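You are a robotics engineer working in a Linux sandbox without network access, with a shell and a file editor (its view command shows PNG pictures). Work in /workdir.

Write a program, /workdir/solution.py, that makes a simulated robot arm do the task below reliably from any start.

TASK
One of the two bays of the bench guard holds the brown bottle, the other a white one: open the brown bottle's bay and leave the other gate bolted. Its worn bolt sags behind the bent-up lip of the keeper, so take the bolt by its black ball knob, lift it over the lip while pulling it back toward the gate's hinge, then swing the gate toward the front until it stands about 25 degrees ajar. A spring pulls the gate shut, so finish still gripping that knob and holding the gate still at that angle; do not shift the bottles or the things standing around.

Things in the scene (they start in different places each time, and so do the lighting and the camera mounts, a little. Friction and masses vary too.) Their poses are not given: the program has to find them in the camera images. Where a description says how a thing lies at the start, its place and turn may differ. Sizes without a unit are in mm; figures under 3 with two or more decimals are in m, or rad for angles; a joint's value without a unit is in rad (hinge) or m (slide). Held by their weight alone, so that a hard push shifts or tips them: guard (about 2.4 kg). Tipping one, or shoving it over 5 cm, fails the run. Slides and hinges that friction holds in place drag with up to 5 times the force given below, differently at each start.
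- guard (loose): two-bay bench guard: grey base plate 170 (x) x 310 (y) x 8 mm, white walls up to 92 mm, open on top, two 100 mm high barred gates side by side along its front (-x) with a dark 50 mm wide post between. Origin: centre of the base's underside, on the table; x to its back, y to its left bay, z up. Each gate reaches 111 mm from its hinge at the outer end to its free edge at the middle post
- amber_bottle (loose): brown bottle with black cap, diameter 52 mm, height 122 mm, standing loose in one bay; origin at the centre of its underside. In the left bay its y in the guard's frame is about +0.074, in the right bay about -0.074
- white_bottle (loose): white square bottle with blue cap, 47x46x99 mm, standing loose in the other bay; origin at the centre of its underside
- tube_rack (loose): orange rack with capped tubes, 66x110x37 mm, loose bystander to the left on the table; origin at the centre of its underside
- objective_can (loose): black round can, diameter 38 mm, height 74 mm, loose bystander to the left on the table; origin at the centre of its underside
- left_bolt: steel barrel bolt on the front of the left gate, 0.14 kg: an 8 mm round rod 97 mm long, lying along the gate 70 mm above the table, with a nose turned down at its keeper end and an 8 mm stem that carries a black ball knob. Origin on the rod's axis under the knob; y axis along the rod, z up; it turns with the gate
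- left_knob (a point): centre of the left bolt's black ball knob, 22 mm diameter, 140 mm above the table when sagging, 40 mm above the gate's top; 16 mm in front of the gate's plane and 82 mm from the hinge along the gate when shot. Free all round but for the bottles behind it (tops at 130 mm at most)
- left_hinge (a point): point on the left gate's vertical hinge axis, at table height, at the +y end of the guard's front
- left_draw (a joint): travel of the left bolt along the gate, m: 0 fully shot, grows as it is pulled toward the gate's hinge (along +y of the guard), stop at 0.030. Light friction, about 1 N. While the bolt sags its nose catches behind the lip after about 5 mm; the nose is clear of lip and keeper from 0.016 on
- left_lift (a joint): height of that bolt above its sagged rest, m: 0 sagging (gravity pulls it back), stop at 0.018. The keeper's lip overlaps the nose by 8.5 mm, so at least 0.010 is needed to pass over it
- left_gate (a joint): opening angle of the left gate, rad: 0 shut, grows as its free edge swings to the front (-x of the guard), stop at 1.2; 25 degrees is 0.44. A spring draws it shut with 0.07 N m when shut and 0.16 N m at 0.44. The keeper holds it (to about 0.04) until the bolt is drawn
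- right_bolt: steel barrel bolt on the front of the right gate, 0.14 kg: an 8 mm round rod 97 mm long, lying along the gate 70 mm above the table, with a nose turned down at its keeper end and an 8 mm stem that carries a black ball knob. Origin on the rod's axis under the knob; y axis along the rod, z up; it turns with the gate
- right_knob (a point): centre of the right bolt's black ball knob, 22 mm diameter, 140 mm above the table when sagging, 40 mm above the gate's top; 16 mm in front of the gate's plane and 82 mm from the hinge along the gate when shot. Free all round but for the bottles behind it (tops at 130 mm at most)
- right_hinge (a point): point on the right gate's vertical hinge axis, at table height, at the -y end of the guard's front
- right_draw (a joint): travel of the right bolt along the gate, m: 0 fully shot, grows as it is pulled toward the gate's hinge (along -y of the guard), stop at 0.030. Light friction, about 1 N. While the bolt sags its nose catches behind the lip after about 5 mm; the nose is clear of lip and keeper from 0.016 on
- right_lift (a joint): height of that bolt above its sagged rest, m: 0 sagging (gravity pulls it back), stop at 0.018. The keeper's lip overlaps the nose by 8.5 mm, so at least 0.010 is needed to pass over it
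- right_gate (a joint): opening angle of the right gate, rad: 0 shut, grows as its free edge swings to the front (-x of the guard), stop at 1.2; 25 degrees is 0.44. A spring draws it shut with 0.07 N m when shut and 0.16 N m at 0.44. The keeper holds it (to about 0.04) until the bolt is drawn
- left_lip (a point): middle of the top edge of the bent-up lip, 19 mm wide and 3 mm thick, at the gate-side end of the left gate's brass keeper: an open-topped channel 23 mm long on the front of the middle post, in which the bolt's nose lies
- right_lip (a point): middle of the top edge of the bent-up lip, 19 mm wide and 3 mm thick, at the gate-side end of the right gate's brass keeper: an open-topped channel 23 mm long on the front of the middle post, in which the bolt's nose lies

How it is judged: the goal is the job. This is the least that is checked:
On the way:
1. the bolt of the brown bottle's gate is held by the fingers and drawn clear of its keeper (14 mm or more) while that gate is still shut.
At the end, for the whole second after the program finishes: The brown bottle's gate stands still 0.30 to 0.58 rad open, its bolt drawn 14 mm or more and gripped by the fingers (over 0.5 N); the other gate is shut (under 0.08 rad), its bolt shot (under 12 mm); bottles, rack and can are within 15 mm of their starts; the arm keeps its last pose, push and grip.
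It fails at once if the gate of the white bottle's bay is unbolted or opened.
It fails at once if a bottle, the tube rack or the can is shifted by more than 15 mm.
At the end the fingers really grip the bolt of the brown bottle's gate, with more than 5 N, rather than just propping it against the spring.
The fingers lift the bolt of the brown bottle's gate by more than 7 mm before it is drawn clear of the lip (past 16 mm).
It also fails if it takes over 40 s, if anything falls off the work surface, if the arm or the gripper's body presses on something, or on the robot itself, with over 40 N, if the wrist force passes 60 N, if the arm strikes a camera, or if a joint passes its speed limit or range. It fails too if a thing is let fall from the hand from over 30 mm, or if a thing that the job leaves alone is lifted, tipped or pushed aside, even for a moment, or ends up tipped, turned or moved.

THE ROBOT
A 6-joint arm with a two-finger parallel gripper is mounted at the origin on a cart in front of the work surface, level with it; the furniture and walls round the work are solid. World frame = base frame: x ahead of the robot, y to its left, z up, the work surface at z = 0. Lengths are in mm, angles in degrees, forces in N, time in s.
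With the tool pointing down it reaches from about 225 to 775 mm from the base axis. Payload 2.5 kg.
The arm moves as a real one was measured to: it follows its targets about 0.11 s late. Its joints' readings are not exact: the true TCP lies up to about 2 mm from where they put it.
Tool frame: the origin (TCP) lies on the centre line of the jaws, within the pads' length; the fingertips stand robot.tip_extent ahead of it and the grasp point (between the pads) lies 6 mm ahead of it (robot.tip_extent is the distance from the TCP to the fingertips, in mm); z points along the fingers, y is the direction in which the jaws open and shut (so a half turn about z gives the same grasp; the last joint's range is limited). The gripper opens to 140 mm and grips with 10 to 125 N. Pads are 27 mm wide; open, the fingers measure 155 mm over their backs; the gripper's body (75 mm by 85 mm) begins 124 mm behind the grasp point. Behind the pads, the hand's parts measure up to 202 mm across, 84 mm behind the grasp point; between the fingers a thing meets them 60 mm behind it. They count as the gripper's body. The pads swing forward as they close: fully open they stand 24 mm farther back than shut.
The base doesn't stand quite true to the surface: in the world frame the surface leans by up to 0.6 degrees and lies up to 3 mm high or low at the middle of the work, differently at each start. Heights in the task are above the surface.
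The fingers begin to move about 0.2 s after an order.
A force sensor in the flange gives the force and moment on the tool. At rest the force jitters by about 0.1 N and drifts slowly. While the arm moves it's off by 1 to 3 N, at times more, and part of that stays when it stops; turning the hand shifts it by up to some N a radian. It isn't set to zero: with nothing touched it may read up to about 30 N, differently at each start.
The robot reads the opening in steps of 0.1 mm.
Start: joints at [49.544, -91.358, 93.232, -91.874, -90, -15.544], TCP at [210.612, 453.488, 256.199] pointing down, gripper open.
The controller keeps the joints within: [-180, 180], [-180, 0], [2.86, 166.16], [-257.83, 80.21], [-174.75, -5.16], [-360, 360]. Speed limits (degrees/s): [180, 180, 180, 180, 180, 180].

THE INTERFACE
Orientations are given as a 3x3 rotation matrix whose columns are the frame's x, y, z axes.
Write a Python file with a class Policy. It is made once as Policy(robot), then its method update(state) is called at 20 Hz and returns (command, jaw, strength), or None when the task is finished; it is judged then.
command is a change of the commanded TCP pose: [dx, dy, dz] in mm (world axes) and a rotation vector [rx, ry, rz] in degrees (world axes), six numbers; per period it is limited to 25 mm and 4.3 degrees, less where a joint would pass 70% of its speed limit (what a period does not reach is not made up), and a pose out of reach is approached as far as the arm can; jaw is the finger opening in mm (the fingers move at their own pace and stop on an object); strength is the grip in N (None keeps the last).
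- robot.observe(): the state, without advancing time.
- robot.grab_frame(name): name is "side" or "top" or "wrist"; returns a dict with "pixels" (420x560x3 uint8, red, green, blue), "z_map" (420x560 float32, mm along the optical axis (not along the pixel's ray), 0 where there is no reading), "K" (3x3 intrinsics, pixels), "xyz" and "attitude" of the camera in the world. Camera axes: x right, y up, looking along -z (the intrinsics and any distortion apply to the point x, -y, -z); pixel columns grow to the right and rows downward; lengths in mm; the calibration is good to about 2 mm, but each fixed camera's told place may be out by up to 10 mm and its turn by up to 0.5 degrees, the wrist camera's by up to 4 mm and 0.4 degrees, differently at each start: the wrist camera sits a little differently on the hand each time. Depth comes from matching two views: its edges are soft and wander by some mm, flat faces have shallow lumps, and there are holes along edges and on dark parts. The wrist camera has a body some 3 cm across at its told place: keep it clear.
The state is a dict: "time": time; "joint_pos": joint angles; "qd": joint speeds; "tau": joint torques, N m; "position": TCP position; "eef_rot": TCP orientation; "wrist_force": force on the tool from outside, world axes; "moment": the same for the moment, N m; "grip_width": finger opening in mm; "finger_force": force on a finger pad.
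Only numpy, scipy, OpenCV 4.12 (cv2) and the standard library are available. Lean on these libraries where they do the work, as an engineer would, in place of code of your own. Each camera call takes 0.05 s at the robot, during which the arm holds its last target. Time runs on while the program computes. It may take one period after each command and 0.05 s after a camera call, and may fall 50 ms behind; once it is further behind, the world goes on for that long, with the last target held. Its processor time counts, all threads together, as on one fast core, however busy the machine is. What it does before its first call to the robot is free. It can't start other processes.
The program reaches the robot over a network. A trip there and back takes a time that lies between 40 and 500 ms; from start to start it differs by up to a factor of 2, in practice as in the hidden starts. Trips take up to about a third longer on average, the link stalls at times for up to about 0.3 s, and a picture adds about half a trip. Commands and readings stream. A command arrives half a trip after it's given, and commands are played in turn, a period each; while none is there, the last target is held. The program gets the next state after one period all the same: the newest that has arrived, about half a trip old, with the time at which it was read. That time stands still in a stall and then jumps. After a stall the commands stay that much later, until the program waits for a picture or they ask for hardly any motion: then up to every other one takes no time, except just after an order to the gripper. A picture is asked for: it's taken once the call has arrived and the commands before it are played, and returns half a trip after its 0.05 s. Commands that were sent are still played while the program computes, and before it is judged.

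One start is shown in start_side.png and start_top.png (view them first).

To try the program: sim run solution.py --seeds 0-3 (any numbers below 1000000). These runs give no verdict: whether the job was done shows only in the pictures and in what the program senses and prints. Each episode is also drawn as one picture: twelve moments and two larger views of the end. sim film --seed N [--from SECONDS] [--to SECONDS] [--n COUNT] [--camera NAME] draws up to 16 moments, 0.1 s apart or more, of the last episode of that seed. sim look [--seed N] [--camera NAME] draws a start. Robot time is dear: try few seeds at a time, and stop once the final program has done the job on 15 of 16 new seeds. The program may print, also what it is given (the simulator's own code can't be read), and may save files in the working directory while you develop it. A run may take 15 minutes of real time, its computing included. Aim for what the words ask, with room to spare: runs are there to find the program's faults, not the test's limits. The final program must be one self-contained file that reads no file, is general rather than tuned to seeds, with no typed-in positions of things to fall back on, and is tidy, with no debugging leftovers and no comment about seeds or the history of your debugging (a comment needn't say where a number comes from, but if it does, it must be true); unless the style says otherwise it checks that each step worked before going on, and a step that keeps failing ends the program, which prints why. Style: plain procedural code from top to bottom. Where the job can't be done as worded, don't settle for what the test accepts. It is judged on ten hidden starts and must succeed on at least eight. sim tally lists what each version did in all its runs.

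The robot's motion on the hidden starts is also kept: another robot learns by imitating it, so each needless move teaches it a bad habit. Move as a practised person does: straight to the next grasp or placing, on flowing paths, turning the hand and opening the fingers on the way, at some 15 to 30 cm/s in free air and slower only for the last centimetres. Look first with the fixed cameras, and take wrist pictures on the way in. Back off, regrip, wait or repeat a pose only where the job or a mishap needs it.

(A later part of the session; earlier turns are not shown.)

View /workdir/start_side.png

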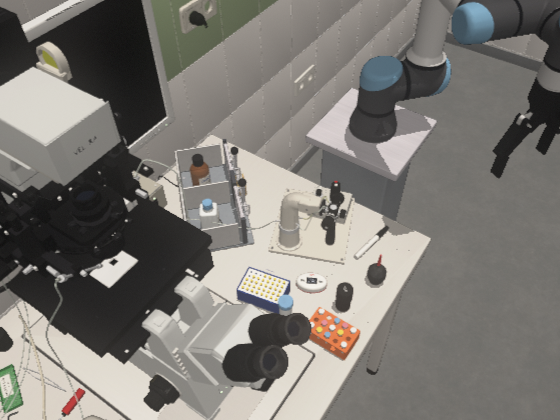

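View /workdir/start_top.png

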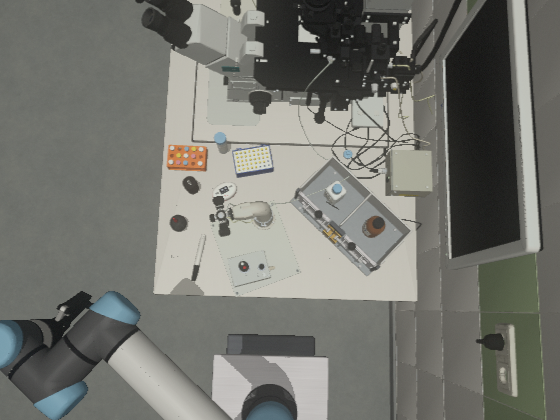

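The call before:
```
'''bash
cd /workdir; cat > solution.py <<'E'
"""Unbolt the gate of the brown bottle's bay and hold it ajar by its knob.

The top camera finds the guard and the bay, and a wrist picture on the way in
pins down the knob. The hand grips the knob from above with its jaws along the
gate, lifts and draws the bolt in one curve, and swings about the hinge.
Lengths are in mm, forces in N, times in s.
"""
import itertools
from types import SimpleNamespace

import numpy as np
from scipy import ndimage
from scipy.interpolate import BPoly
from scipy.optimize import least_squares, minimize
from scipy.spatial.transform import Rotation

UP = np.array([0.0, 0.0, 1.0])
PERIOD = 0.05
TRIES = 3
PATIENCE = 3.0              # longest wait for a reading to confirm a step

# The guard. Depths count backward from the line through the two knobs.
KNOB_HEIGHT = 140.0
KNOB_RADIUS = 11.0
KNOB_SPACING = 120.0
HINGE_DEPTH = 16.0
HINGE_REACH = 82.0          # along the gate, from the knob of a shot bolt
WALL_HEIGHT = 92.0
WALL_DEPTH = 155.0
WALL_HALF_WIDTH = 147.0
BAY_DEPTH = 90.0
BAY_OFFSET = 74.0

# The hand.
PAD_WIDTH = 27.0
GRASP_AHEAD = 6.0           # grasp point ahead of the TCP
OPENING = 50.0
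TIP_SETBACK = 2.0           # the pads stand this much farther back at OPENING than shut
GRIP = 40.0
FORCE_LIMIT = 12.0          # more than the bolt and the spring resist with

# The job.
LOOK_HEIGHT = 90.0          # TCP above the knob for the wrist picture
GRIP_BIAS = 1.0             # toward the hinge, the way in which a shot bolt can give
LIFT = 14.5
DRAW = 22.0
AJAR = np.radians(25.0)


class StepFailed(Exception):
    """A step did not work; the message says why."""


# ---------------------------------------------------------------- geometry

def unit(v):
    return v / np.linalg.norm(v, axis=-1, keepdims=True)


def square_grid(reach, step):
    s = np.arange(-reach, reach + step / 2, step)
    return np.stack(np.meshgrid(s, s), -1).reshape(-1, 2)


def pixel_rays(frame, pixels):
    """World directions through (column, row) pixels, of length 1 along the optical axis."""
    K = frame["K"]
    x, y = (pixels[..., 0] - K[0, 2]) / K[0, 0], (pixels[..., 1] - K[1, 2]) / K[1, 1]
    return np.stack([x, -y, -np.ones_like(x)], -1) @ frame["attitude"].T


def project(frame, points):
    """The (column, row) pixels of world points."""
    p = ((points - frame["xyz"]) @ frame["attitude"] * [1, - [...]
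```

```text
seed 4: ran (23.35 s, 0.11 s of it while the program computed)
  peaks (forces smoothed over 0.04 s; joint_speed as a share of its limit): {'wrist_N': 3.75, 'joint_speed': 0.26}
  printed:
    camerr [ 1.41  0.7  -0.14]
    knobs [10.04 -2.6   0.    9.42 -6.16  0.  ] sep 122.9
    Trying again: the fingers did not close on the knob.
    camerr [1.9  0.82 0.4 ]
    knobs [-0.36  0.82  0.   -1.02  0.17  0.  ] sep 123.9
    Trying again: the knob slipped from the fingers.
    camerr [1.94 0.83 0.37]
    knobs [ 0.06 -0.07  0.   -0.47 -0.42  0.  ] sep 124.5
    Stopped: the fingers did not close on the knob.
    done at 20.3667
    runs/r001.pkl
seed 5: ran (22.93 s, 0.15 s of it while the program computed)
  peaks (forces smoothed over 0.04 s; joint_speed as a share of its limit): {'wrist_N': 4.45, 'joint_speed': 0.23}
  printed:
    camerr [ 4.15  1.78 -3.15]
    knobs [ 4.6  -1.42 -0.    4.63 -2.99 -0.  ] sep 118.0
    Trying again: the fingers did not close on the knob.
    camerr [ 4.55  1.81 -2.26]
    knobs [-0.03  0.92  0.   -0.6   0.39  0.  ] sep 118.7
    Trying again: the fingers did not close on the knob.
    camerr [ 4.55  1.8  -2.19]
    knobs [ 0.42  0.44  0.   -0.1   0.    0.  ] sep 119.4
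    Stopped: the knob slipped from the fingers.
    done at 20.0417
    runs/r000.pkl
seed 4 drawn, picture: /workdir/pics/film_14_4.png
seed 5 drawn, picture: /workdir/pics/film_14_5.png
2 run
3.30 [-4.1 -1.2 -4.8] [ 0.1 -0.0 -2.2] 50.0 0.0 (0.1, 50.0)
3.67 [ 0.1 -0.0  0.0] [-0.5 -0.1 -0.2] 50.0 0.0 (0.6, 50.0)
3.68 [0.1 0.0 0.0] [-0.3 -0.1 -0.2] 50.0 0.0 (1.6, 50.0)
3.77 [0.1 0.0 0.0] [-0.2 -0.0 -0.1] 50.0 0.0 (2.9, 50.0)
3.82 [ 0.1 -0.0  0.1] [-0.2 -0.0  0.0] 50.0 0.0 (4.2, 50.0)
3.87 [ 0.1 -0.0  0.1] [-0.2  0.1 -0.2] 50.0 0.0 (5.4, 50.0)
3.92 [ 0.2 -0.1  0.3] [-0.1  0.1 -0.4] 50.0 0.0 (6.4, 50.0)
3.98 [ 0.3 -0.2  1.3] [-0.1  0.1 -1.6] 50.0 0.0 (6.9, 50.0)
4.03 [ 0.5 -0.3  3.3] [ 0.4 -0.3 -1.8] 50.0 0.0 (7.0, 50.0)
4.07 [ 0.8 -0.5  5.7] [-0.4 -0.2 -2.0] 50.0 0.0 (7.0, 50.0)
4.12 [ 1.3 -0.9 10.4] [-0.5  0.2 -1.4] 50.0 0.0 (7.0, 50.0)
4.17 [ 1.7 -1.2 14.8] [-0.4  0.2 -1.9] 50.0 0.0 (7.0, 50.0)
4.22 [ 2.4 -1.8 22.0] [ 0.1 -0.4 -1.1] 50.0 0.0 (6.9, 50.0)
4.27 [ 2.9 -2.1 27.5] [-0.4 -0.6 -1.3] 50.0 0.0 (6.4, 50.0)
4.33 [ 3.4 -2.6 35.5] [ 0.1 -0.6 -1.8] 50.0 0.0 (5.4, 50.0)
4.38 [ 3.8 -2.9 42.5] [ 1.4 -0.4 -1.5] 50.0 0.0 (4.2, 50.0)
4.42 [ 4.1 -3.1 49.4] [ 0.7 -1.1 -1.6] 50.0 0.0 (2.9, 50.0)
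4.47 [ 4.2 -3.2 56.4] [-1.1 -1.0 -0.8] 50.0 0.0 (1.6, 50.0)
4.51 [ 4.3 -3.2 60.9] [-0.7  0.0 -0.7] 50.0 0.0 (0.6, 50.0)
4.58 [ 4.2 -3.3 69.1] [ 0.1 -0.6 -1.2] 50.0 0.0 (0.1, 50.0)
4.62 [ 4.2 -3.3 74.2] [ 0.2 -1.5 -0.5] 50.0 0.0 (0.0, 0.0)
4.67 [ 4.2 -3.3 78.3] [ 0.2 -0.7 -0.0] 50.0 0.0 (0.0, 0.0)
4.72 [ 4.2 -3.3 81.1] [ 0.2 -0.2 -0.4] 50.0 0.0 (0.0, 0.0)
4.78 [ 4.2 -3.3 82.7] [-0.2  0.1 -0.6] 50.0 0.0 (0.0, 0.0)
4.83 [ 4.2 -3.3 83.5] [-0.3 -0.2 -0.4] 50.0 0.0 (0.0, 0.0)
4.88 [ 4.3 -3.3 83.9] [-0.1  0.2 -0.7] 50.0 0.0 (0.0, 0.0)
4.92 [ 4.3 -3.3 83.9] [-0.1 -0.1 -0.8] 50.0 0.0 (0.0, 0.0)
4.97 [ 4.3 -3.3 84.0] [-0.3 -0.1 -1.0] 50.0 0.0 (0.0, 0.0)
5.02 [ 4.3 -3.4 84.0] [-0.2 -0.3 -0.8] 40.125 0.0 (0.0, 0.0)
5.06 [ 4.3 -3.3 84.0] [-0.2 -0.2 -1.1] 29.750000000000004 0.0 (0.0, 0.0)
5.12 [ 4.4 -3.2 83.9] [-1.8  2.3 -4.7] 18.75 38.8 (0.0, 0.0)
5.17 [ 4.4 -3.1 83.8] [-1.2  1.8 -4.1] 18.75 38.9 (0.0, 0.0)
5.22 [ 4.4 -3.2 83.8] [-1.2  1.8 -4.0] 18.75 38.9 (0.0, 0.0)
5.27 [ 4.4 -3.1 83.8] [-1.2  1.9 -4.2] 18.75 38.9 (0.0, 0.0)
5.33 [ 4.4 -3.2 83.8] [-1.0  1.8 -4.2] 18.75 38.9 (0.0, 0.0)
5.38 [ 4.4 -3.1 83.8] [-1.2  1.9 -4.1] 18.75 38.9 (0.0, 0.0)
5.42 [ 4.4 -3.1 83.8] [-1.1  2.0 -4.1] 18.75 38.9 (0.0, 0.0)
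5.47 [ 4.4 -3.2 83.8] [-1.1  1.8 -3.9] 18.75 38.9 (0.0, 0.0)
5.53 [ 4.4 -3.1 83.8] [-1.1  1.8 -3.9] 18.75 38.9 (0.0, 0.0)
5.57 [ 4.4 -3.1 83.8] [-0.8  2.0 -4.1] 18.75 38.9 (0.0, 0.0)
5.62 [ 4.4 -3.1 83.8] [-1.0  1.8 -4.1] 18.75 38.9 (0.0, 0.0)
5.67 [ 4.4 -3.1 83.8] [-1.0  1.9 -3.9] 18.75 38.9 (0.0, 0.0)
5.72 [ 4.4 -3.1 83.8] [-1.1  1.9 -4.1] 18.75 38.9 (0.0, 0.0)
5.78 [ 4.4 -3.1 83.8] [-0.9  1.7 -3.9] 18.75 38.9 (0.0, 0.0)
5.82 [ 4.4 -3.2 83.8] [-0.9  2.1 -4.1] 18.75 38.9 (0.0, 0.0)
5.88 [ 4.4 -3.1 83.8] [-0.9  2.0 -4.0] 18.75 38.9 (0.0, 0.0)
5.92 [ 4.4 -3.1 83.9] [-0.9  1.8 -4.1] 18.75 38.9 (0.0, 0.0)
5.97 [ 4.4 -3.1 83.8] [-0.8  1.8 -4.0] 18.75 38.9 (0.0, 0.0)
6.03 [ 4.4 -3.1 83.8] [-1.2  1.9 -4.0] 18.75 38.9 (0.0, 0.0)
6.05 [ 4.4 -3.2 83.8] [-0.9  1.6 -3.9] 18.75 38.9 (0.0, 0.0)
6.12 [ 4.4 -3.2 83.8] [-0.9  1.8 -4.1] 18.75 38.9 (0.0, 0.0)
6.17 [ 4.4 -3.2 83.8] [-1.0  1.9 -4.0] 18.75 38.9 (0.0, 0.0)
6.22 [ 4.4 -3.1 83.9] [-0.9  1.8 -4.0] 18.75 38.9 (0.0, 0.0)
6.28 [ 4.4 -3.1 83.8] [-0.9  1.8 -4.0] 18.75 38.9 (0.0, 0.0)
6.32 [ 4.4 -3.2 83.8] [-1.1  1.9 -4.0] 18.75 38.9 (0.0, 0.0)
6.38 [ 4.4 -3.1 83.8] [-1.1  1.8 -4.0] 18.75 38.9 (0.0, 0.0)
6.42 [ 4.4 -3.1 83.8] [-0.9  1.7 -4.0] 18.75 38.9 (0.0, 0.0)
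6.47 [ 4.4 -3.1 83.9] [-0.9  1.9 -4.0] 18.75 38.9 (0.0, 0.0)
6.52 [ 4.4 -3.2 83.8] [-1.0  1.8 -4.0] 18.75 38.9 (0.0, 0.0)
6.55 [ 4.4 -3.2 83.8] [-1.0  1.9 -4.2] 18.75 38.9 (0.0, 0.0)
6.62 [ 4.4 -3.2 83.8] [-0.9  1.8 -4.1] 18.75 38.9 (0.0, 0.0)
6.67 [ 4.4 -3.1 83.8] [-0.9  1.7 -4.0] 18.75 38.9 (0.0, 0.0)
6.72 [ 4.4 -3.2 83.8] [-1.0  2.0 -4.0] 18.75 38.9 (0.0, 0.0)
6.78 [ 4.4 -3.2 83.8] [-1.0  1.9 -4.1] 18.75 38.9 (0.0, 0.0)
6.83 [ 4.4 -3.1 83.8] [-0.9  1.8 -3.9] 18.75 38.9 (0.0, 0.0)
6.87 [ 4.4 -3.1 83.8] [-1.0  1.8 -4.0] 18.75 38.9 (0.0, 0.0)
6.92 [ 4.4 -3.2 83.8] [-0.9  1.7 -4.0] 18.75 38.9 (0.0, 0.0)
6.97 [ 4.4 -3.1 83.8] [-1.0  1.8 -4.1] 18.75 38.9 (0.0, 0.0)
7.03 [ 4.4 -3.2 83.8] [-0.8  1.8 -4.0] 18.75 38.9 (0.0, 0.0)
7.08 [ 4.4 -3.2 83.8] [-1.0  1.8 -3.9] 18.75 38.9 (0.0, 0.0)
7.12 [ 4.4 -3.2 83.8] [-0.9  1.8 -4.0] 18.75 38.9 (0.0, 0.0)
7.16 [ 4.4 -3.1 83.8] [-1.0  1.8 -4.1] 18.75 38.9 (0.0, 0.0)
7.22 [ 4.4 -3.2 83.8] [-0.8  1.7 -4.0] 18.75 38.9 (0.0, 0.0)
7.28 [ 4.4 -3.1 83.8] [-0.8  1.9 -4.2] 18.75 38.9 (0.0, 0.0)
7.33 [ 4.4 -3.2 83.8] [-0.9  1.7 -4.2] 18.75 38.9 (0.0, 0.0)
7.37 [ 4.4 -3.1 83.8] [-0.8  1.7 -3.9] 18.75 38.9 (0.0, 0.0)
7.42 [ 4.4 -3.2 83.8] [-1.0  1.9 -4.0] 18.75 38.9 (0.0, 0.0)
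7.47 [ 4.4 -3.2 83.8] [-0.9  1.8 -4.0] 18.75 38.9 (0.0, 0.0)
7.53 [ 4.4 -3.1 83.8] [-1.0  1.9 -4.2] 18.75 38.9 (0.0, 0.0)
7.58 [ 4.4 -3.2 83.8] [-1.0  1.6 -3.9] 18.75 38.9 (0.0, 0.0)
7.62 [ 4.4 -3.2 83.8] [-1.0  1.8 -4.0] 18.75 38.9 (0.0, 0.0)
7.67 [ 4.4 -3.1 83.8] [-0.8  1.8 -4.1] 18.75 38.9 (0.0, 0.0)
7.72 [ 4.4 -3.2 83.8] [-1.1  1.9 -3.9] 18.75 38.9 (0.0, 0.0)
7.77 [ 4.4 -3.2 83.8] [-0.9  1.9 -4.0] 18.75 38.9 (0.0, 0.0)
7.83 [ 4.4 -3.2 83.8] [-1.1  1.7 -4.1] 18.75 38.9 (0.0, 0.0)
7.88 [ 4.4 -3.2 83.8] [-0.9  1.8 -4.1] 18.75 38.9 (0.0, 0.0)
7.92 [ 4.4 -3.1 83.8] [-0.9  1.8 -4.0] 18.75 38.9 (0.0, 0.0)
7.97 [ 4.4 -3.2 83.8] [-0.8  1.7 -4.2] 18.75 38.9 (0.0, 0.0)
8.02 [ 4.4 -3.2 83.8] [-1.0  1.8 -4.1] 18.75 38.9 (0.0, 0.0)
8.05 [ 4.4 -3.2 83.9] [-0.9  1.9 -3.9] 18.75 38.9 (0.0, 0.0)
8.10 [ 4.4 -3.1 83.8] [-1.0  1.6 -4.0] 18.75 38.9 (0.0, 0.0)
8.10 [ 4.4 -3.1 83.8] [-1.0  1.6 -4.0] 18.75 38.9 (0.0, 0.0)
8.10 [ 4.4 -3.1 83.8] [-1.0  1.6 -4.0] 18.75 38.9 (0.0, 50.0)
8.28 [ 4.4 -3.2 83.8] [-1.0  1.8 -4.0] 18.75 38.9 (0.0, 50.0)
8.32 [ 4.4 -3.2 83.8] [-1.1  1.9 -4.2] 18.75 38.9 (0.0, 50.0)
8.38 [ 4.4 -3.2 83.9] [-0.8  2.0 -3.8] 18.75 38.9 (0.0, 50.0)
8.42 [ 4.4 -3.1 83.8] [-1.1  1.7 -4.1] 18.75 38.9 (0.0, 50.0)
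8.47 [ 4.4 -3.2 83.8] [-1.1  1.7 -4.0] 18.75 38.9 (0.0, 50.0)
8.52 [ 4.4 -3.1 83.8] [-1.0  1.8 -4.0] 18.75 38.9 (0.0, 50.0)
8.57 [ 4.3 -3.2 83.9] [ 0.3 -0.5 -0.5] 24.625 0.0 (0.0, 50.0)
8.62 [ 4.3 -3.3 84.0] [-0.1 -0.5 -0.6] 39.0 0.0 (0.0, 50.0)
8.68 [ 4.3 -3.3 84.0] [ 0.1 -0.5 -0.9] 49.125 0.0 (0.1, 50.0)
8.72 [ 4.3 -3.4 84.0] [ 0.2 -0.4 -0.9] 50.0 0.0 (0.6, 50.0)
8.77 [ 4.3 -3.3 84.0] [-0.0 -0.6 -0.6] 50.0 0.0 (1.6, 50.0)
8.82 [ 4.3 -3.3 84.0] [ 0.0 -0.2 -0.7] 50.0 0.0 (2.8, 50.0)
8.87 [ 4.3 -3.3 84.0] [ 0.1 -0.4 -0.7] 50.0 0.0 (4.2, 50.0)
8.93 [ 4.3 -3.3 83.8] [ 0.1 -0.3 -0.5] 50.0 0.0 (5.4, 50.0)
8.97 [ 4.2 -3.3 83.1] [ 0.2 -0.1 -0.2] 50.0 0.0 (6.4, 50.0)
9.01 [ 4.2 -3.3 82.2] [-0.1  0.2  0.0] 50.0 0.0 (6.9, 50.0)
9.07 [ 4.2 -3.3 78.9] [ 0.0 -0.5  0.2] 50.0 0.0 (7.0, 50.0)
9.12 [ 4.2 -3.3 75.1] [-1.2 -1.0 -0.2] 50.0 0.0 (7.0, 50.0)
9.18 [ 4.2 -3.3 70.1] [-0.1 -0.2 -0.4] 50.0 0.0 (7.0, 50.0)
9.22 [ 4.3 -3.3 64.2] [-0.4 -0.4  0.9] 50.0 0.0 (7.0, 50.0)
9.25 [ 4.3 -3.3 61.0] [-0.2 -0.1 -0.6] 50.0 0.0 (6.9, 50.0)
9.28 [ 4.3 -3.3 56.5] [-0.4  0.5 -0.2] 50.0 0.0 (6.4, 50.0)
9.28 [ 4.3 -3.3 56.5] [-0.4  0.5 -0.2] 50.0 0.0 (5.4, 50.0)
9.43 [ 4.4 -3.4 37.0] [-0.8 -0.0 -0.6] 50.0 0.0 (4.2, 50.0)
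9.47 [ 4.6 -3.4 31.7] [-0.2  0.4 -2.1] 50.0 0.0 (2.8, 50.0)
9.53 [ 4.6 -3.4 29.1] [0.4 0.1 0.6] 50.0 0.0 (1.6, 50.0)
9.57 [ 4.2 -3.3 26.0] [-0.2  0.3  1.2] 50.0 0.0 (0.6, 50.0)
9.62 [ 4.2 -3.3 21.1] [ 0.1 -0.9 -0.2] 50.0 0.0 (0.1, 50.0)
9.66 [ 4.3 -3.3 17.3] [ 0.3  0.0 -0.8] 50.0 0.0 (0.0, 50.0)
9.72 [ 4.4 -3.4 11.2] [ 0.2 -1.1 -0.6] 50.0 0.0 (0.0, 50.0)
9.76 [ 4.4 -3.4  7.5] [ 0.5 -0.5 -1.5] 50.0 0.0 (0.1, 50.0)
10.06 [ 4.3 -3.4  0.1] [ 0.5 -0.2  0.3] 50.0 0.0 (0.6, 50.0)
10.11 [ 4.3 -3.3  0.0] [ 0.4 -0.5  0.3] 50.0 0.0 (1.6, 50.0)
10.17 [ 4.3 -3.4  0.0] [ 0.4 -0.3  0.3] 50.0 0.0 (2.8, 50.0)
10.22 [ 4.3 -3.3  0.1] [ 0.5 -0.4  0.1] 50.0 0.0 (4.2, 50.0)
10.27 [ 4.3 -3.4  0.4] [ 0.2 -0.2  0.3] 50.0 0.0 (5.4, 50.0)
10.32 [ 4.3 -3.4  1.2] [ 0.3 -0.4 -0.6] 50.0 0.0 (6.4, 50.0)
10.37 [ 4.3 -3.4  2.9] [ 0.0 -0.0 -1.4] 50.0 0.0 (6.9, 50.0)
10.42 [ 4.4 -3.5  5.7] [-0.6 -0.6 -1.5] 50.0 0.0 (7.0, 50.0)
10.46 [ 4.3 -3.5  9.0] [-1.0 -0.6 -1.7] 50.0 0.0 (7.0, 50.0)
10.52 [ 4.2 -3.6 14.9] [-1.5  0.3 -1.4] 50.0 0.0 (7.0, 50.0)
10.57 [ 4.2 -3.7 21.0] [-0.2  0.1 -1.6] 50.0 0.0 (7.0, 50.0)
10.62 [ 4.0 -3.8 27.6] [-0.4 -0.5 -1.0] 50.0 0.0 (6.9, 50.0)
10.66 [ 3.9 -3.8 33.3] [-0.1 -0.3 -0.8] 50.0 0.0 (6.4, 50.0)
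10.70 [ 3.9 -3.9 39.0] [-0.2  0.5 -0.8] 50.0 0.0 (5.4, 50.0)
10.77 [ 3.8 -3.9 47.7] [-0.1 -0.9 -1.1] 50.0 0.0 (4.2, 50.0)
10.81 [ 3.8 -4.0 53.3] [-0.1 -1.3 -0.5] 50.0 0.0 (2.8, 50.0)
10.86 [ 3.7 -4.0 59.9] [-0.3 -0.4 -0.6] 50.0 0.0 (1.6, 50.0)
10.92 [ 3.7 -4.0 67.3] [-0.5  0.1 -1.3] 50.0 0.0 (0.6, 50.0)
10.97 [ 3.6 -3.9 72.7] [-0.3 -0.6 -1.0] 50.0 0.0 (0.1, 50.0)
11.01 [ 3.5 -3.9 76.4] [-0.0 -0.1 -0.5] 50.0 0.0 (0.0, 0.0)
11.06 [ 3.5 -3.9 79.8] [ 0.5 -0.7 -0.9] 50.0 0.0 (0.0, 0.0)
11.12 [ 3.5 -3.9 82.2] [ 0.3 -0.5 -0.4] 50.0 0.0 (0.0, 0.0)
11.16 [ 3.5 -3.9 83.2] [ 0.2 -0.5 -0.4] 50.0 0.0 (0.0, 0.0)
11.22 [ 3.6 -3.9 83.8] [ 0.3 -0.3 -0.6] 50.0 0.0 (0.0, 0.0)
11.27 [ 3.6 -3.9 83.9] [ 0.2 -0.3 -0.8] 50.0 0.0 (0.0, 0.0)
11.32 [ 3.6 -4.0 84.0] [ 0.3 -0.5 -0.8] 50.0 0.0 (0.0, 0.0)
11.37 [ 3.6 -4.0 84.0] [ 0.3 -0.3 -0.6] 42.125 0.0 (0.0, 0.0)
11.42 [ 3.6 -4.0 84.0] [ 0.2 -0.6 -0.8] 29.750000000000004 0.0 (0.0, 0.0)
11.47 [ 3.7 -3.8 84.0] [-0.6  2.4 -9.8] 18.75 41.2 (0.0, 0.0)
11.50 [ 3.8 -3.8 83.8] [-1.1  2.3 -4.1] 18.75 38.8 (0.0, 0.0)
11.57 [ 3.7 -3.8 83.8] [-0.9  1.9 -4.1] 18.75 38.9 (0.0, 0.0)
11.62 [ 3.7 -3.8 83.8] [-0.8  1.8 -4.4] 18.75 38.9 (0.0, 0.0)
11.67 [ 3.7 -3.8 83.8] [-0.9  1.7 -4.2] 18.75 38.9 (0.0, 0.0)
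11.69 [ 3.7 -3.8 83.8] [-1.0  2.1 -4.6] 18.75 38.9 (0.0, 0.0)
11.77 [ 3.7 -3.8 83.8] [-1.1  1.8 -4.2] 18.75 38.9 (0.0, 0.0)
11.82 [ 3.7 -3.8 83.8] [-0.8  2.0 -4.1] 18.75 38.9 (0.0, 0.0)
11.84 [ 3.7 -3.8 83.8] [-0.9  1.7 -4.3] 18.75 38.9 (0.0, 0.0)
11.92 [ 3.7 -3.8 83.8] [-0.8  2.1 -4.2] 18.75 38.9 (0.0, 0.0)
11.96 [ 3.7 -3.8 83.8] [-0.9  1.8 -4.1] 18.75 38.9 (0.0, 0.0)
12.01 [ 3.7 -3.8 83.8] [-1.0  1.8 -4.1] 18.75 38.9 (0.0, 0.0)
12.07 [ 3.7 -3.7 83.8] [-0.8  1.9 -4.2] 18.75 38.9 (0.0, 0.0)
12.11 [ 3.7 -3.8 83.8] [-0.8  1.7 -4.3] 18.75 38.9 (0.0, 0.0)
12.17 [ 3.7 -3.8 83.8] [-0.8  1.9 -4.2] 18.75 38.9 (0.0, 0.0)
12.21 [ 3.7 -3.8 83.8] [-0.8  1.9 -4.1] 18.75 38.9 (0.0, 0.0)
12.26 [ 3.7 -3.8 83.8] [-1.0  2.0 -4.2] 18.75 38.9 (0.0, 0.0)
12.32 [ 3.7 -3.8 83.8] [-1.0  1.9 -4.2] 18.75 38.9 (0.0, 0.0)
12.36 [ 3.7 -3.8 83.8] [-0.9  2.0 -4.0] 18.75 38.9 (0.0, 0.0)
12.41 [ 3.7 -3.8 83.8] [-0.8  2.0 -4.3] 18.75 38.9 (0.0, 0.0)
12.47 [ 3.7 -3.8 83.8] [-0.9  1.7 -4.1] 18.75 38.9 (0.0, 0.0)
12.52 [ 3.7 -3.8 83.8] [-1.0  2.0 -4.1] 18.75 38.9 (0.0, 0.0)
12.54 [ 3.7 -3.8 83.8] [-0.8  1.8 -4.0] 18.75 38.9 (0.0, 0.0)
12.62 [ 3.7 -3.8 83.8] [-0.8  1.8 -4.2] 18.75 38.9 (0.0, 0.0)
12.67 [ 3.7 -3.7 83.8] [-0.9  2.2 -4.3] 18.75 38.9 (0.0, 0.0)
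12.72 [ 3.7 -3.8 83.8] [-1.0  2.0 -4.3] 18.75 38.9 (0.0, 0.0)
12.77 [ 3.7 -3.8 83.8] [-0.8  2.2 -4.4] 18.75 38.9 (0.0, 0.0)
12.80 [ 3.7 -3.8 83.9] [-0.8  1.9 -4.2] 18.75 38.9 (0.0, 0.0)
12.86 [ 3.7 -3.8 83.8] [-0.9  2.2 -4.1] 18.75 38.9 (0.0, 0.0)
12.90 [ 3.7 -3.8 83.8] [-1.1  2.0 -4.3] 18.75 38.9 (0.0, 0.0)
12.96 [ 3.7 -3.8 83.8] [-0.8  2.0 -4.1] 18.75 38.9 (0.0, 0.0)
13.02 [ 3.7 -3.8 83.8] [-0.8  2.0 -4.1] 18.75 38.9 (0.0, 0.0)
13.06 [ 3.7 -3.8 83.8] [-0.8  1.9 -4.2] 18.75 38.9 (0.0, 0.0)
13.12 [ 3.7 -3.8 83.8] [-0.9  2.0 -4.2] 18.75 38.9 (0.0, 0.0)
13.17 [ 3.7 -3.8 83.8] [-0.9  1.9 -4.3] 18.75 38.9 (0.0, 0.0)
13.21 [ 3.7 -3.8 83.8] [-0.9  1.9 -4.1] 18.75 38.9 (0.0, 0.0)
13.27 [ 3.7 -3.8 83.8] [-1.0  2.0 -4.2] 18.75 38.9 (0.0, 0.0)
13.32 [ 3.7 -3.8 83.8] [-1.0  1.9 -4.2] 18.75 38.9 (0.0, 0.0)
13.37 [ 3.7 -3.7 83.8] [-0.7  1.8 -4.1] 18.75 38.9 (0.0, 0.0)
13.41 [ 3.7 -3.8 83.8] [-0.8  2.0 -4.2] 18.75 38.9 (0.0, 0.0)
13.46 [ 3.7 -3.8 83.8] [-0.7  2.0 -4.3] 18.75 38.9 (0.0, 0.0)
13.49 [ 3.7 -3.8 83.8] [-0.9  2.1 -4.1] 18.75 38.9 (0.0, 0.0)
13.57 [ 3.7 -3.8 83.8] [-0.9  1.9 -4.3] 18.75 38.9 (0.0, 0.0)
13.62 [ 3.7 -3.8 83.8] [-0.9  2.0 -4.1] 18.75 38.9 (0.0, 0.0)
13.67 [ 3.7 -3.8 83.8] [-0.9  2.0 -4.2] 18.75 38.9 (0.0, 0.0)
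13.72 [ 3.7 -3.8 83.9] [-0.8  2.1 -4.1] 18.75 38.9 (0.0, 0.0)
13.76 [ 3.7 -3.8 83.8] [-0.8  2.0 -4.2] 18.75 38.9 (0.0, 0.0)
13.82 [ 3.7 -3.8 83.8] [-0.9  2.0 -4.2] 18.75 38.9 (0.0, 0.0)
13.84 [ 3.7 -3.8 83.8] [-0.7  1.9 -4.2] 18.75 38.9 (0.0, 0.0)
13.92 [ 3.7 -3.8 83.8] [-1.0  1.9 -4.2] 18.75 38.9 (0.0, 0.0)
13.97 [ 3.7 -3.8 83.8] [-0.9  2.0 -4.3] 18.75 38.9 (0.0, 0.0)
14.02 [ 3.7 -3.8 83.8] [-0.7  2.0 -4.2] 18.75 38.9 (0.0, 0.0)
14.06 [ 3.7 -3.8 83.8] [-0.7  2.0 -4.2] 18.75 38.9 (0.0, 0.0)
14.12 [ 3.7 -3.8 83.8] [-0.8  1.8 -4.2] 18.75 38.9 (0.0, 0.0)
14.17 [ 3.7 -3.8 83.8] [-0.9  2.0 -4.2] 18.75 38.9 (0.0, 0.0)
14.21 [ 3.7 -3.8 83.8] [-0.9  2.0 -4.4] 18.75 38.9 (0.0, 0.0)
14.27 [ 3.7 -3.8 83.8] [-0.7  2.2 -4.2] 18.75 38.9 (0.0, 0.0)
14.31 [ 3.7 -3.8 83.8] [-0.7  2.1 -4.2] 18.75 38.9 (0.0, 0.0)
14.37 [ 3.7 -3.8 83.8] [-0.8  2.1 -4.2] 18.75 38.9 (0.0, 0.0)
14.42 [ 3.7 -3.8 83.8] [-0.8  2.1 -4.2] 18.75 38.9 (0.0, 0.0)
14.47 [ 3.7 -3.8 83.8] [-0.7  2.0 -4.1] 18.75 38.9 (0.0, 0.0)
14.51 [ 3.7 -3.8 83.8] [-0.9  2.0 -4.0] 18.75 38.9 (0.0, 0.0)
14.55 [ 3.7 -3.7 83.8] [-0.9  2.0 -4.3] 18.75 38.9 (0.0, 0.0)
14.62 [ 3.7 -3.8 83.8] [-0.9  2.1 -4.2] 18.75 38.9 (0.0, 50.0)
14.67 [ 3.7 -3.8 83.8] [-0.7  2.1 -4.2] 18.75 38.9 (0.0, 50.0)
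14.70 [ 3.7 -3.8 83.8] [-0.8  2.1 -3.9] 18.75 38.9 (0.0, 50.0)
14.76 [ 3.7 -3.8 83.8] [-0.7  2.1 -4.3] 18.75 38.9 (0.0, 50.0)
14.81 [ 3.7 -3.8 83.8] [-0.9  2.1 -4.1] 18.75 38.9 (0.0, 50.0)
14.85 [ 3.7 -3.8 83.8] [-1.0  2.0 -4.1] 18.75 38.9 (0.0, 50.0)
14.92 [ 3.7 -3.8 83.8] [-1.0  2.0 -4.3] 18.75 38.9 (0.0, 50.0)
14.97 [ 3.7 -3.8 83.9] [-0.0 -0.2 -0.9] 24.625 0.0 (0.0, 50.0)
15.02 [ 3.7 -3.9 84.0] [-0.2 -0.0 -1.2] 36.875 0.0 (0.0, 50.0)
15.07 [ 3.6 -4.0 84.0] [-0.1  0.3 -0.9] 48.5 0.0 (0.1, 50.0)
15.12 [ 3.6 -4.0 84.0] [-0.3  0.1 -0.8] 50.0 0.0 (0.6, 50.0)
15.17 [ 3.7 -4.0 84.0] [-0.0  0.1 -1.0] 50.0 0.0 (1.6, 50.0)
15.19 [ 3.6 -4.0 84.0] [-0.3  0.2 -1.0] 50.0 0.0 (2.8, 50.0)
15.26 [ 3.6 -4.0 84.0] [-0.3  0.2 -0.9] 50.0 0.0 (4.2, 50.0)
15.26 [ 3.6 -4.0 84.0] [-0.3  0.2 -0.9] 50.0 0.0 (5.4, 50.0)
15.26 [ 3.6 -4.0 84.0] [-0.3  0.2 -0.9] 50.0 0.0 (6.4, 50.0)
15.42 [ 3.5 -3.9 81.9] [ 0.1 -0.1  0.3] 50.0 0.0 (6.9, 50.0)
15.47 [ 3.7 -4.0 80.2] [-0.8  0.0 -0.5] 50.0 0.0 (7.0, 50.0)
15.50 [ 3.6 -3.9 79.2] [-0.1  0.6  0.5] 50.0 0.0 (7.0, 50.0)
15.57 [ 3.5 -3.9 75.5] [-0.0 -0.2  1.7] 50.0 0.0 (7.0, 50.0)
15.62 [ 3.5 -3.9 70.9] [-0.8 -0.3  1.1] 50.0 0.0 (7.0, 50.0)
15.67 [ 3.5 -3.9 65.2] [0.8 0.4 0.6] 50.0 0.0 (6.9, 50.0)
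15.70 [ 3.6 -4.0 60.9] [0.3 0.5 1.5] 50.0 0.0 (6.4, 50.0)
15.77 [ 3.7 -4.0 51.9] [-0.1 -0.0  0.4] 50.0 0.0 (5.4, 50.0)
15.82 [ 3.7 -4.0 45.0] [0.6 0.1 0.2] 50.0 0.0 (4.2, 50.0)
15.85 [ 3.7 -4.0 40.3] [ 0.8 -0.3  0.2] 50.0 0.0 (2.8, 50.0)
15.91 [ 3.7 -4.0 32.2] [-0.4  1.0 -0.1] 50.0 0.0 (1.6, 50.0)
15.97 [ 3.7 -4.0 24.2] [ 0.1  0.5 -0.6] 50.0 0.0 (0.6, 50.0)
15.99 [ 3.8 -4.0 20.9] [ 0.1  0.4 -0.3] 50.0 0.0 (0.1, 50.0)
16.07 [ 3.8 -4.0 12.2] [-0.2  0.2 -0.6] 50.0 0.0 (0.0, 50.0)
16.12 [ 3.8 -4.0  7.6] [ 0.2 -0.0 -1.1] 50.0 0.0 (0.0, 50.0)
16.17 [ 3.8 -4.0  4.2] [ 0.7  0.2 -0.1] 50.0 0.0 (0.1, 50.0)
16.44 [ 3.6 -4.0  0.0] [ 0.4 -0.2  0.2] 50.0 0.0 (0.6, 50.0)
16.50 [ 3.6 -4.0  0.0] [ 0.6 -0.3  0.1] 50.0 0.0 (1.6, 50.0)
16.54 [ 3.6 -4.0  0.0] [ 0.6 -0.3 -0.0] 50.0 0.0 (2.8, 50.0)
16.60 [ 3.6 -3.9  0.1] [ 0.6 -0.5  0.0] 50.0 0.0 (4.2, 50.0)
16.65 [ 3.7 -4.0  0.3] [-0.0 -0.4 -0.7] 50.0 0.0 (5.4, 50.0)
16.70 [ 3.7 -4.0  1.2] [ 0.1 -0.1 -0.8] 50.0 0.0 (6.4, 50.0)
16.74 [ 3.7 -4.0  2.6] [ 0.0 -0.2 -1.6] 50.0 0.0 (6.9, 50.0)
16.79 [ 3.7 -4.1  5.1] [-0.4  0.7 -2.6] 50.0 0.0 (7.0, 50.0)
16.83 [ 3.8 -4.1  8.2] [-0.2  0.7 -2.1] 50.0 0.0 (7.0, 50.0)
16.90 [ 3.8 -4.2 14.9] [-0.0 -0.4 -1.5] 50.0 0.0 (7.0, 50.0)
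16.95 [ 3.8 -4.3 20.9] [ 0.1  0.1 -1.5] 50.0 0.0 (7.0, 50.0)
16.99 [ 3.7 -4.3 26.4] [ 0.3 -1.2 -1.7] 50.0 0.0 (6.9, 50.0)
17.04 [ 3.7 -4.4 32.8] [ 0.0 -0.3 -1.6] 50.0 0.0 (6.4, 50.0)
17.10 [ 3.7 -4.5 40.4] [ 0.6 -0.8 -1.7] 50.0 0.0 (5.4, 50.0)
17.14 [ 3.7 -4.5 46.1] [ 1.0  0.3 -1.9] 50.0 0.0 (4.2, 50.0)
17.20 [ 3.7 -4.6 54.2] [ 0.3 -0.5 -0.2] 50.0 0.0 (2.8, 50.0)
17.25 [ 3.7 -4.6 61.0] [ 0.3 -0.9 -1.7] 50.0 0.0 (1.6, 50.0)
17.30 [ 3.6 -4.6 67.2] [ 0.3 -0.0 -2.1] 50.0 0.0 (0.6, 50.0)
17.35 [ 3.6 -4.5 72.7] [-0.0 -0.1 -1.2] 50.0 0.0 (0.1, 50.0)
17.39 [ 3.5 -4.5 76.4] [-0.5  0.4 -1.1] 50.0 0.0 (0.0, 0.0)
17.45 [ 3.5 -4.5 80.3] [-0.0  0.1 -0.0] 50.0 0.0 (0.0, 0.0)
17.49 [ 3.5 -4.5 82.0] [-0.3  0.0 -0.4] 50.0 0.0 (0.0, 0.0)
17.54 [ 3.5 -4.5 83.1] [ 0.0 -0.1 -0.3] 50.0 0.0 (0.0, 0.0)
17.60 [ 3.5 -4.6 83.8] [-0.0  0.0 -0.4] 50.0 0.0 (0.0, 0.0)
17.65 [ 3.6 -4.6 83.9] [-0.3  0.1 -0.4] 50.0 0.0 (0.0, 0.0)
17.70 [ 3.6 -4.6 84.0] [-0.1  0.1 -0.3] 50.0 0.0 (0.0, 0.0)
17.75 [ 3.6 -4.6 84.0] [-0.0 -0.2 -0.2] 44.125 0.0 (0.0, 0.0)
17.80 [ 3.6 -4.6 84.0] [-0.0  0.0 -0.4] 31.875 0.0 (0.0, 0.0)
17.85 [ 3.6 -4.4 84.0] [-2.1  1.2 -8.0] 19.75 23.0 (0.0, 0.0)
17.89 [ 3.7 -4.4 83.8] [-1.0  2.3 -3.7] 18.75 38.8 (0.0, 0.0)
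17.93 [ 3.7 -4.4 83.8] [-0.8  2.0 -3.9] 18.75 38.8 (0.0, 0.0)
17.99 [ 3.7 -4.4 83.8] [-0.9  1.8 -3.8] 18.75 38.9 (0.0, 0.0)
18.03 [ 3.7 -4.4 83.8] [-0.9  2.0 -3.8] 18.75 38.9 (0.0, 0.0)
18.09 [ 3.7 -4.4 83.8] [-0.5  1.9 -3.6] 18.75 38.9 (0.0, 0.0)
18.14 [ 3.7 -4.4 83.8] [-0.7  1.8 -3.5] 18.75 38.9 (0.0, 0.0)
18.20 [ 3.7 -4.4 83.8] [-0.7  2.0 -3.5] 18.75 38.9 (0.0, 0.0)
18.24 [ 3.7 -4.4 83.8] [-0.9  1.9 -3.5] 18.75 38.9 (0.0, 0.0)
18.30 [ 3.7 -4.4 83.8] [-0.8  2.0 -3.6] 18.75 38.9 (0.0, 0.0)
18.34 [ 3.7 -4.4 83.8] [-0.7  2.0 -3.6] 18.75 38.9 (0.0, 0.0)
18.40 [ 3.7 -4.4 83.8] [-0.9  2.0 -3.6] 18.75 38.9 (0.0, 0.0)
18.45 [ 3.7 -4.4 83.8] [-1.0  2.0 -3.8] 18.75 38.9 (0.0, 0.0)
18.50 [ 3.7 -4.4 83.8] [-0.9  2.0 -3.9] 18.75 38.9 (0.0, 50.0)
18.54 [ 3.7 -4.4 83.8] [-0.9  2.0 -3.8] 18.75 38.9 (0.0, 50.0)
18.59 [ 3.7 -4.4 83.8] [-0.9  1.9 -3.7] 18.75 38.9 (0.0, 50.0)
18.65 [ 3.7 -4.4 83.8] [-0.9  2.0 -4.0] 18.75 38.9 (0.0, 50.0)
18.69 [ 3.7 -4.4 83.8] [-1.0  1.9 -3.8] 18.75 38.9 (0.0, 50.0)
18.75 [ 3.7 -4.4 83.8] [-1.0  2.0 -3.7] 18.75 38.9 (0.0, 50.0)
18.80 [ 3.7 -4.4 83.8] [-1.2  2.1 -3.9] 18.75 38.9 (0.0, 50.0)
18.85 [ 3.6 -4.4 83.9] [ 0.1 -0.2 -0.5] 24.625 0.0 (0.0, 50.0)
18.88 [ 3.6 -4.5 84.0] [-0.0 -0.1 -0.7] 30.75 0.0 (0.0, 50.0)
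18.95 [ 3.6 -4.5 84.0] [-0.1 -0.3 -0.8] 48.5 0.0 (0.1, 50.0)
18.99 [ 3.6 -4.6 84.0] [ 0.2 -0.1 -0.6] 49.875 0.0 (0.6, 50.0)
19.04 [ 3.6 -4.6 84.0] [ 0.1 -0.4 -0.7] 50.0 0.0 (1.6, 50.0)
19.09 [ 3.6 -4.6 84.0] [ 0.1 -0.3 -0.7] 50.0 0.0 (2.8, 50.0)
19.15 [ 3.6 -4.6 84.0] [-0.1 -0.3 -0.7] 50.0 0.0 (4.2, 50.0)
19.19 [ 3.6 -4.5 83.9] [-0.3 -0.2 -0.5] 50.0 0.0 (5.4, 50.0)
19.25 [ 3.5 -4.5 83.2] [-0.1 -0.2 -0.6] 50.0 0.0 (6.4, 50.0)
19.29 [ 3.5 -4.5 82.2] [ 0.3 -0.1  0.4] 50.0 0.0 (6.9, 50.0)
19.34 [ 3.5 -4.5 79.9] [ 0.1 -0.5  1.1] 50.0 0.0 (7.0, 50.0)
19.38 [ 3.5 -4.5 77.8] [ 0.2 -1.0  0.7] 50.0 0.0 (7.0, 50.0)
19.44 [ 3.5 -4.5 71.9] [ 0.4  0.2 -0.3] 50.0 0.0 (7.0, 50.0)
19.49 [ 3.5 -4.5 66.2] [-0.9 -0.6  0.7] 50.0 0.0 (7.0, 50.0)
19.54 [ 3.6 -4.5 59.9] [ 0.2 -1.0  0.4] 50.0 0.0 (6.9, 50.0)
19.60 [ 3.7 -4.6 51.9] [-0.2 -0.7  0.5] 50.0 0.0 (6.4, 50.0)
19.64 [ 3.7 -4.6 46.2] [-0.6 -1.2  0.2] 50.0 0.0 (5.4, 50.0)
19.70 [ 3.7 -4.6 38.0] [-0.6 -1.0 -0.0] 50.0 0.0 (4.2, 50.0)
19.75 [ 3.7 -4.6 31.1] [ 0.4 -0.4 -0.3] 50.0 0.0 (2.8, 50.0)
19.79 [ 3.7 -4.6 25.4] [-0.0 -1.3 -0.4] 50.0 0.0 (1.6, 50.0)
19.85 [ 3.7 -4.6 17.8] [-0.4 -0.9 -0.8] 50.0 0.0 (0.6, 50.0)
19.90 [ 3.8 -4.6 12.2] [ 0.3 -0.7 -0.6] 50.0 0.0 (0.1, 50.0)
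19.95 [ 3.8 -4.6  7.6] [ 0.6 -0.2 -0.3] 50.0 0.0 (0.0, 50.0)
20.00 [ 3.8 -4.6  4.2] [ 0.4 -0.2 -1.0] 50.0 0.0 (0.0, 50.0)
20.04 [ 3.7 -4.6  2.3] [ 0.1  0.1 -0.6] 50.0 0.0 None
20.04 [ 3.7 -4.6  2.3] [ 0.1  0.1 -0.6] 50.0 0.0 None
20.09 [ 3.7 -4.6  1.0] [-0.3  0.4 -0.3] 50.0 0.0 None
20.12 [ 3.7 -4.6  0.5] [-0.4 -0.0 -0.4] 50.0 0.0 None
20.20 [ 3.6 -4.6  0.1] [-0.5 -0.4 -0.5] 50.0 0.0 None
20.25 [ 3.6 -4.6  0.1] [-0.3 -0.3 -0.4] 50.0 0.0 None
20.28 [ 3.6 -4.6  0.0] [-0.3 -0.1 -0.2] 50.0 0.0 None
20.35 [ 3.6 -4.6  0.0] [-0.3 -0.2 -0.3] 50.0 0.0 None
20.40 [ 3.6 -4.6  0.0] [-0.2 -0.3 -0.4] 50.0 0.0 None
20.45 [ 3.6 -4.6  0.0] [-0.4 -0.3 -0.4] 50.0 0.0 None
20.48 [ 3.6 -4.6  0.0] [-0.4 -0.5 -0.3] 50.0 0.0 None
20.53 [ 3.6 -4.5 -0.0] [-0.2 -0.2 -0.3] 50.0 0.0 None
20.60 [ 3.6 -4.6  0.0] [-0.3 -0.2 -0.2] 50.0 0.0 None
20.65 [ 3.6 -4.6  0.0] [-0.2 -0.3 -0.3] 50.0 0.0 None
20.70 [ 3.6 -4.6  0.0] [-0.2 -0.3 -0.2] 50.0 0.0 None
20.75 [ 3.6 -4.6  0.0] [-0.1 -0.2 -0.2] 50.0 0.0 None
20.80 [ 3.6 -4.6  0.0] [-0.3 -0.3 -0.3] 50.0 0.0 None
20.85 [ 3.6 -4.6 -0.0] [-0.2 -0.2 -0.4] 50.0 0.0 None
20.88 [ 3.6 -4.6  0.0] [-0.1 -0.0 -0.2] 50.0 0.0 None
20.94 [ 3.6 -4.6  0.0] [-0.3 -0.3 -0.3] 50.0 0.0 None
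```

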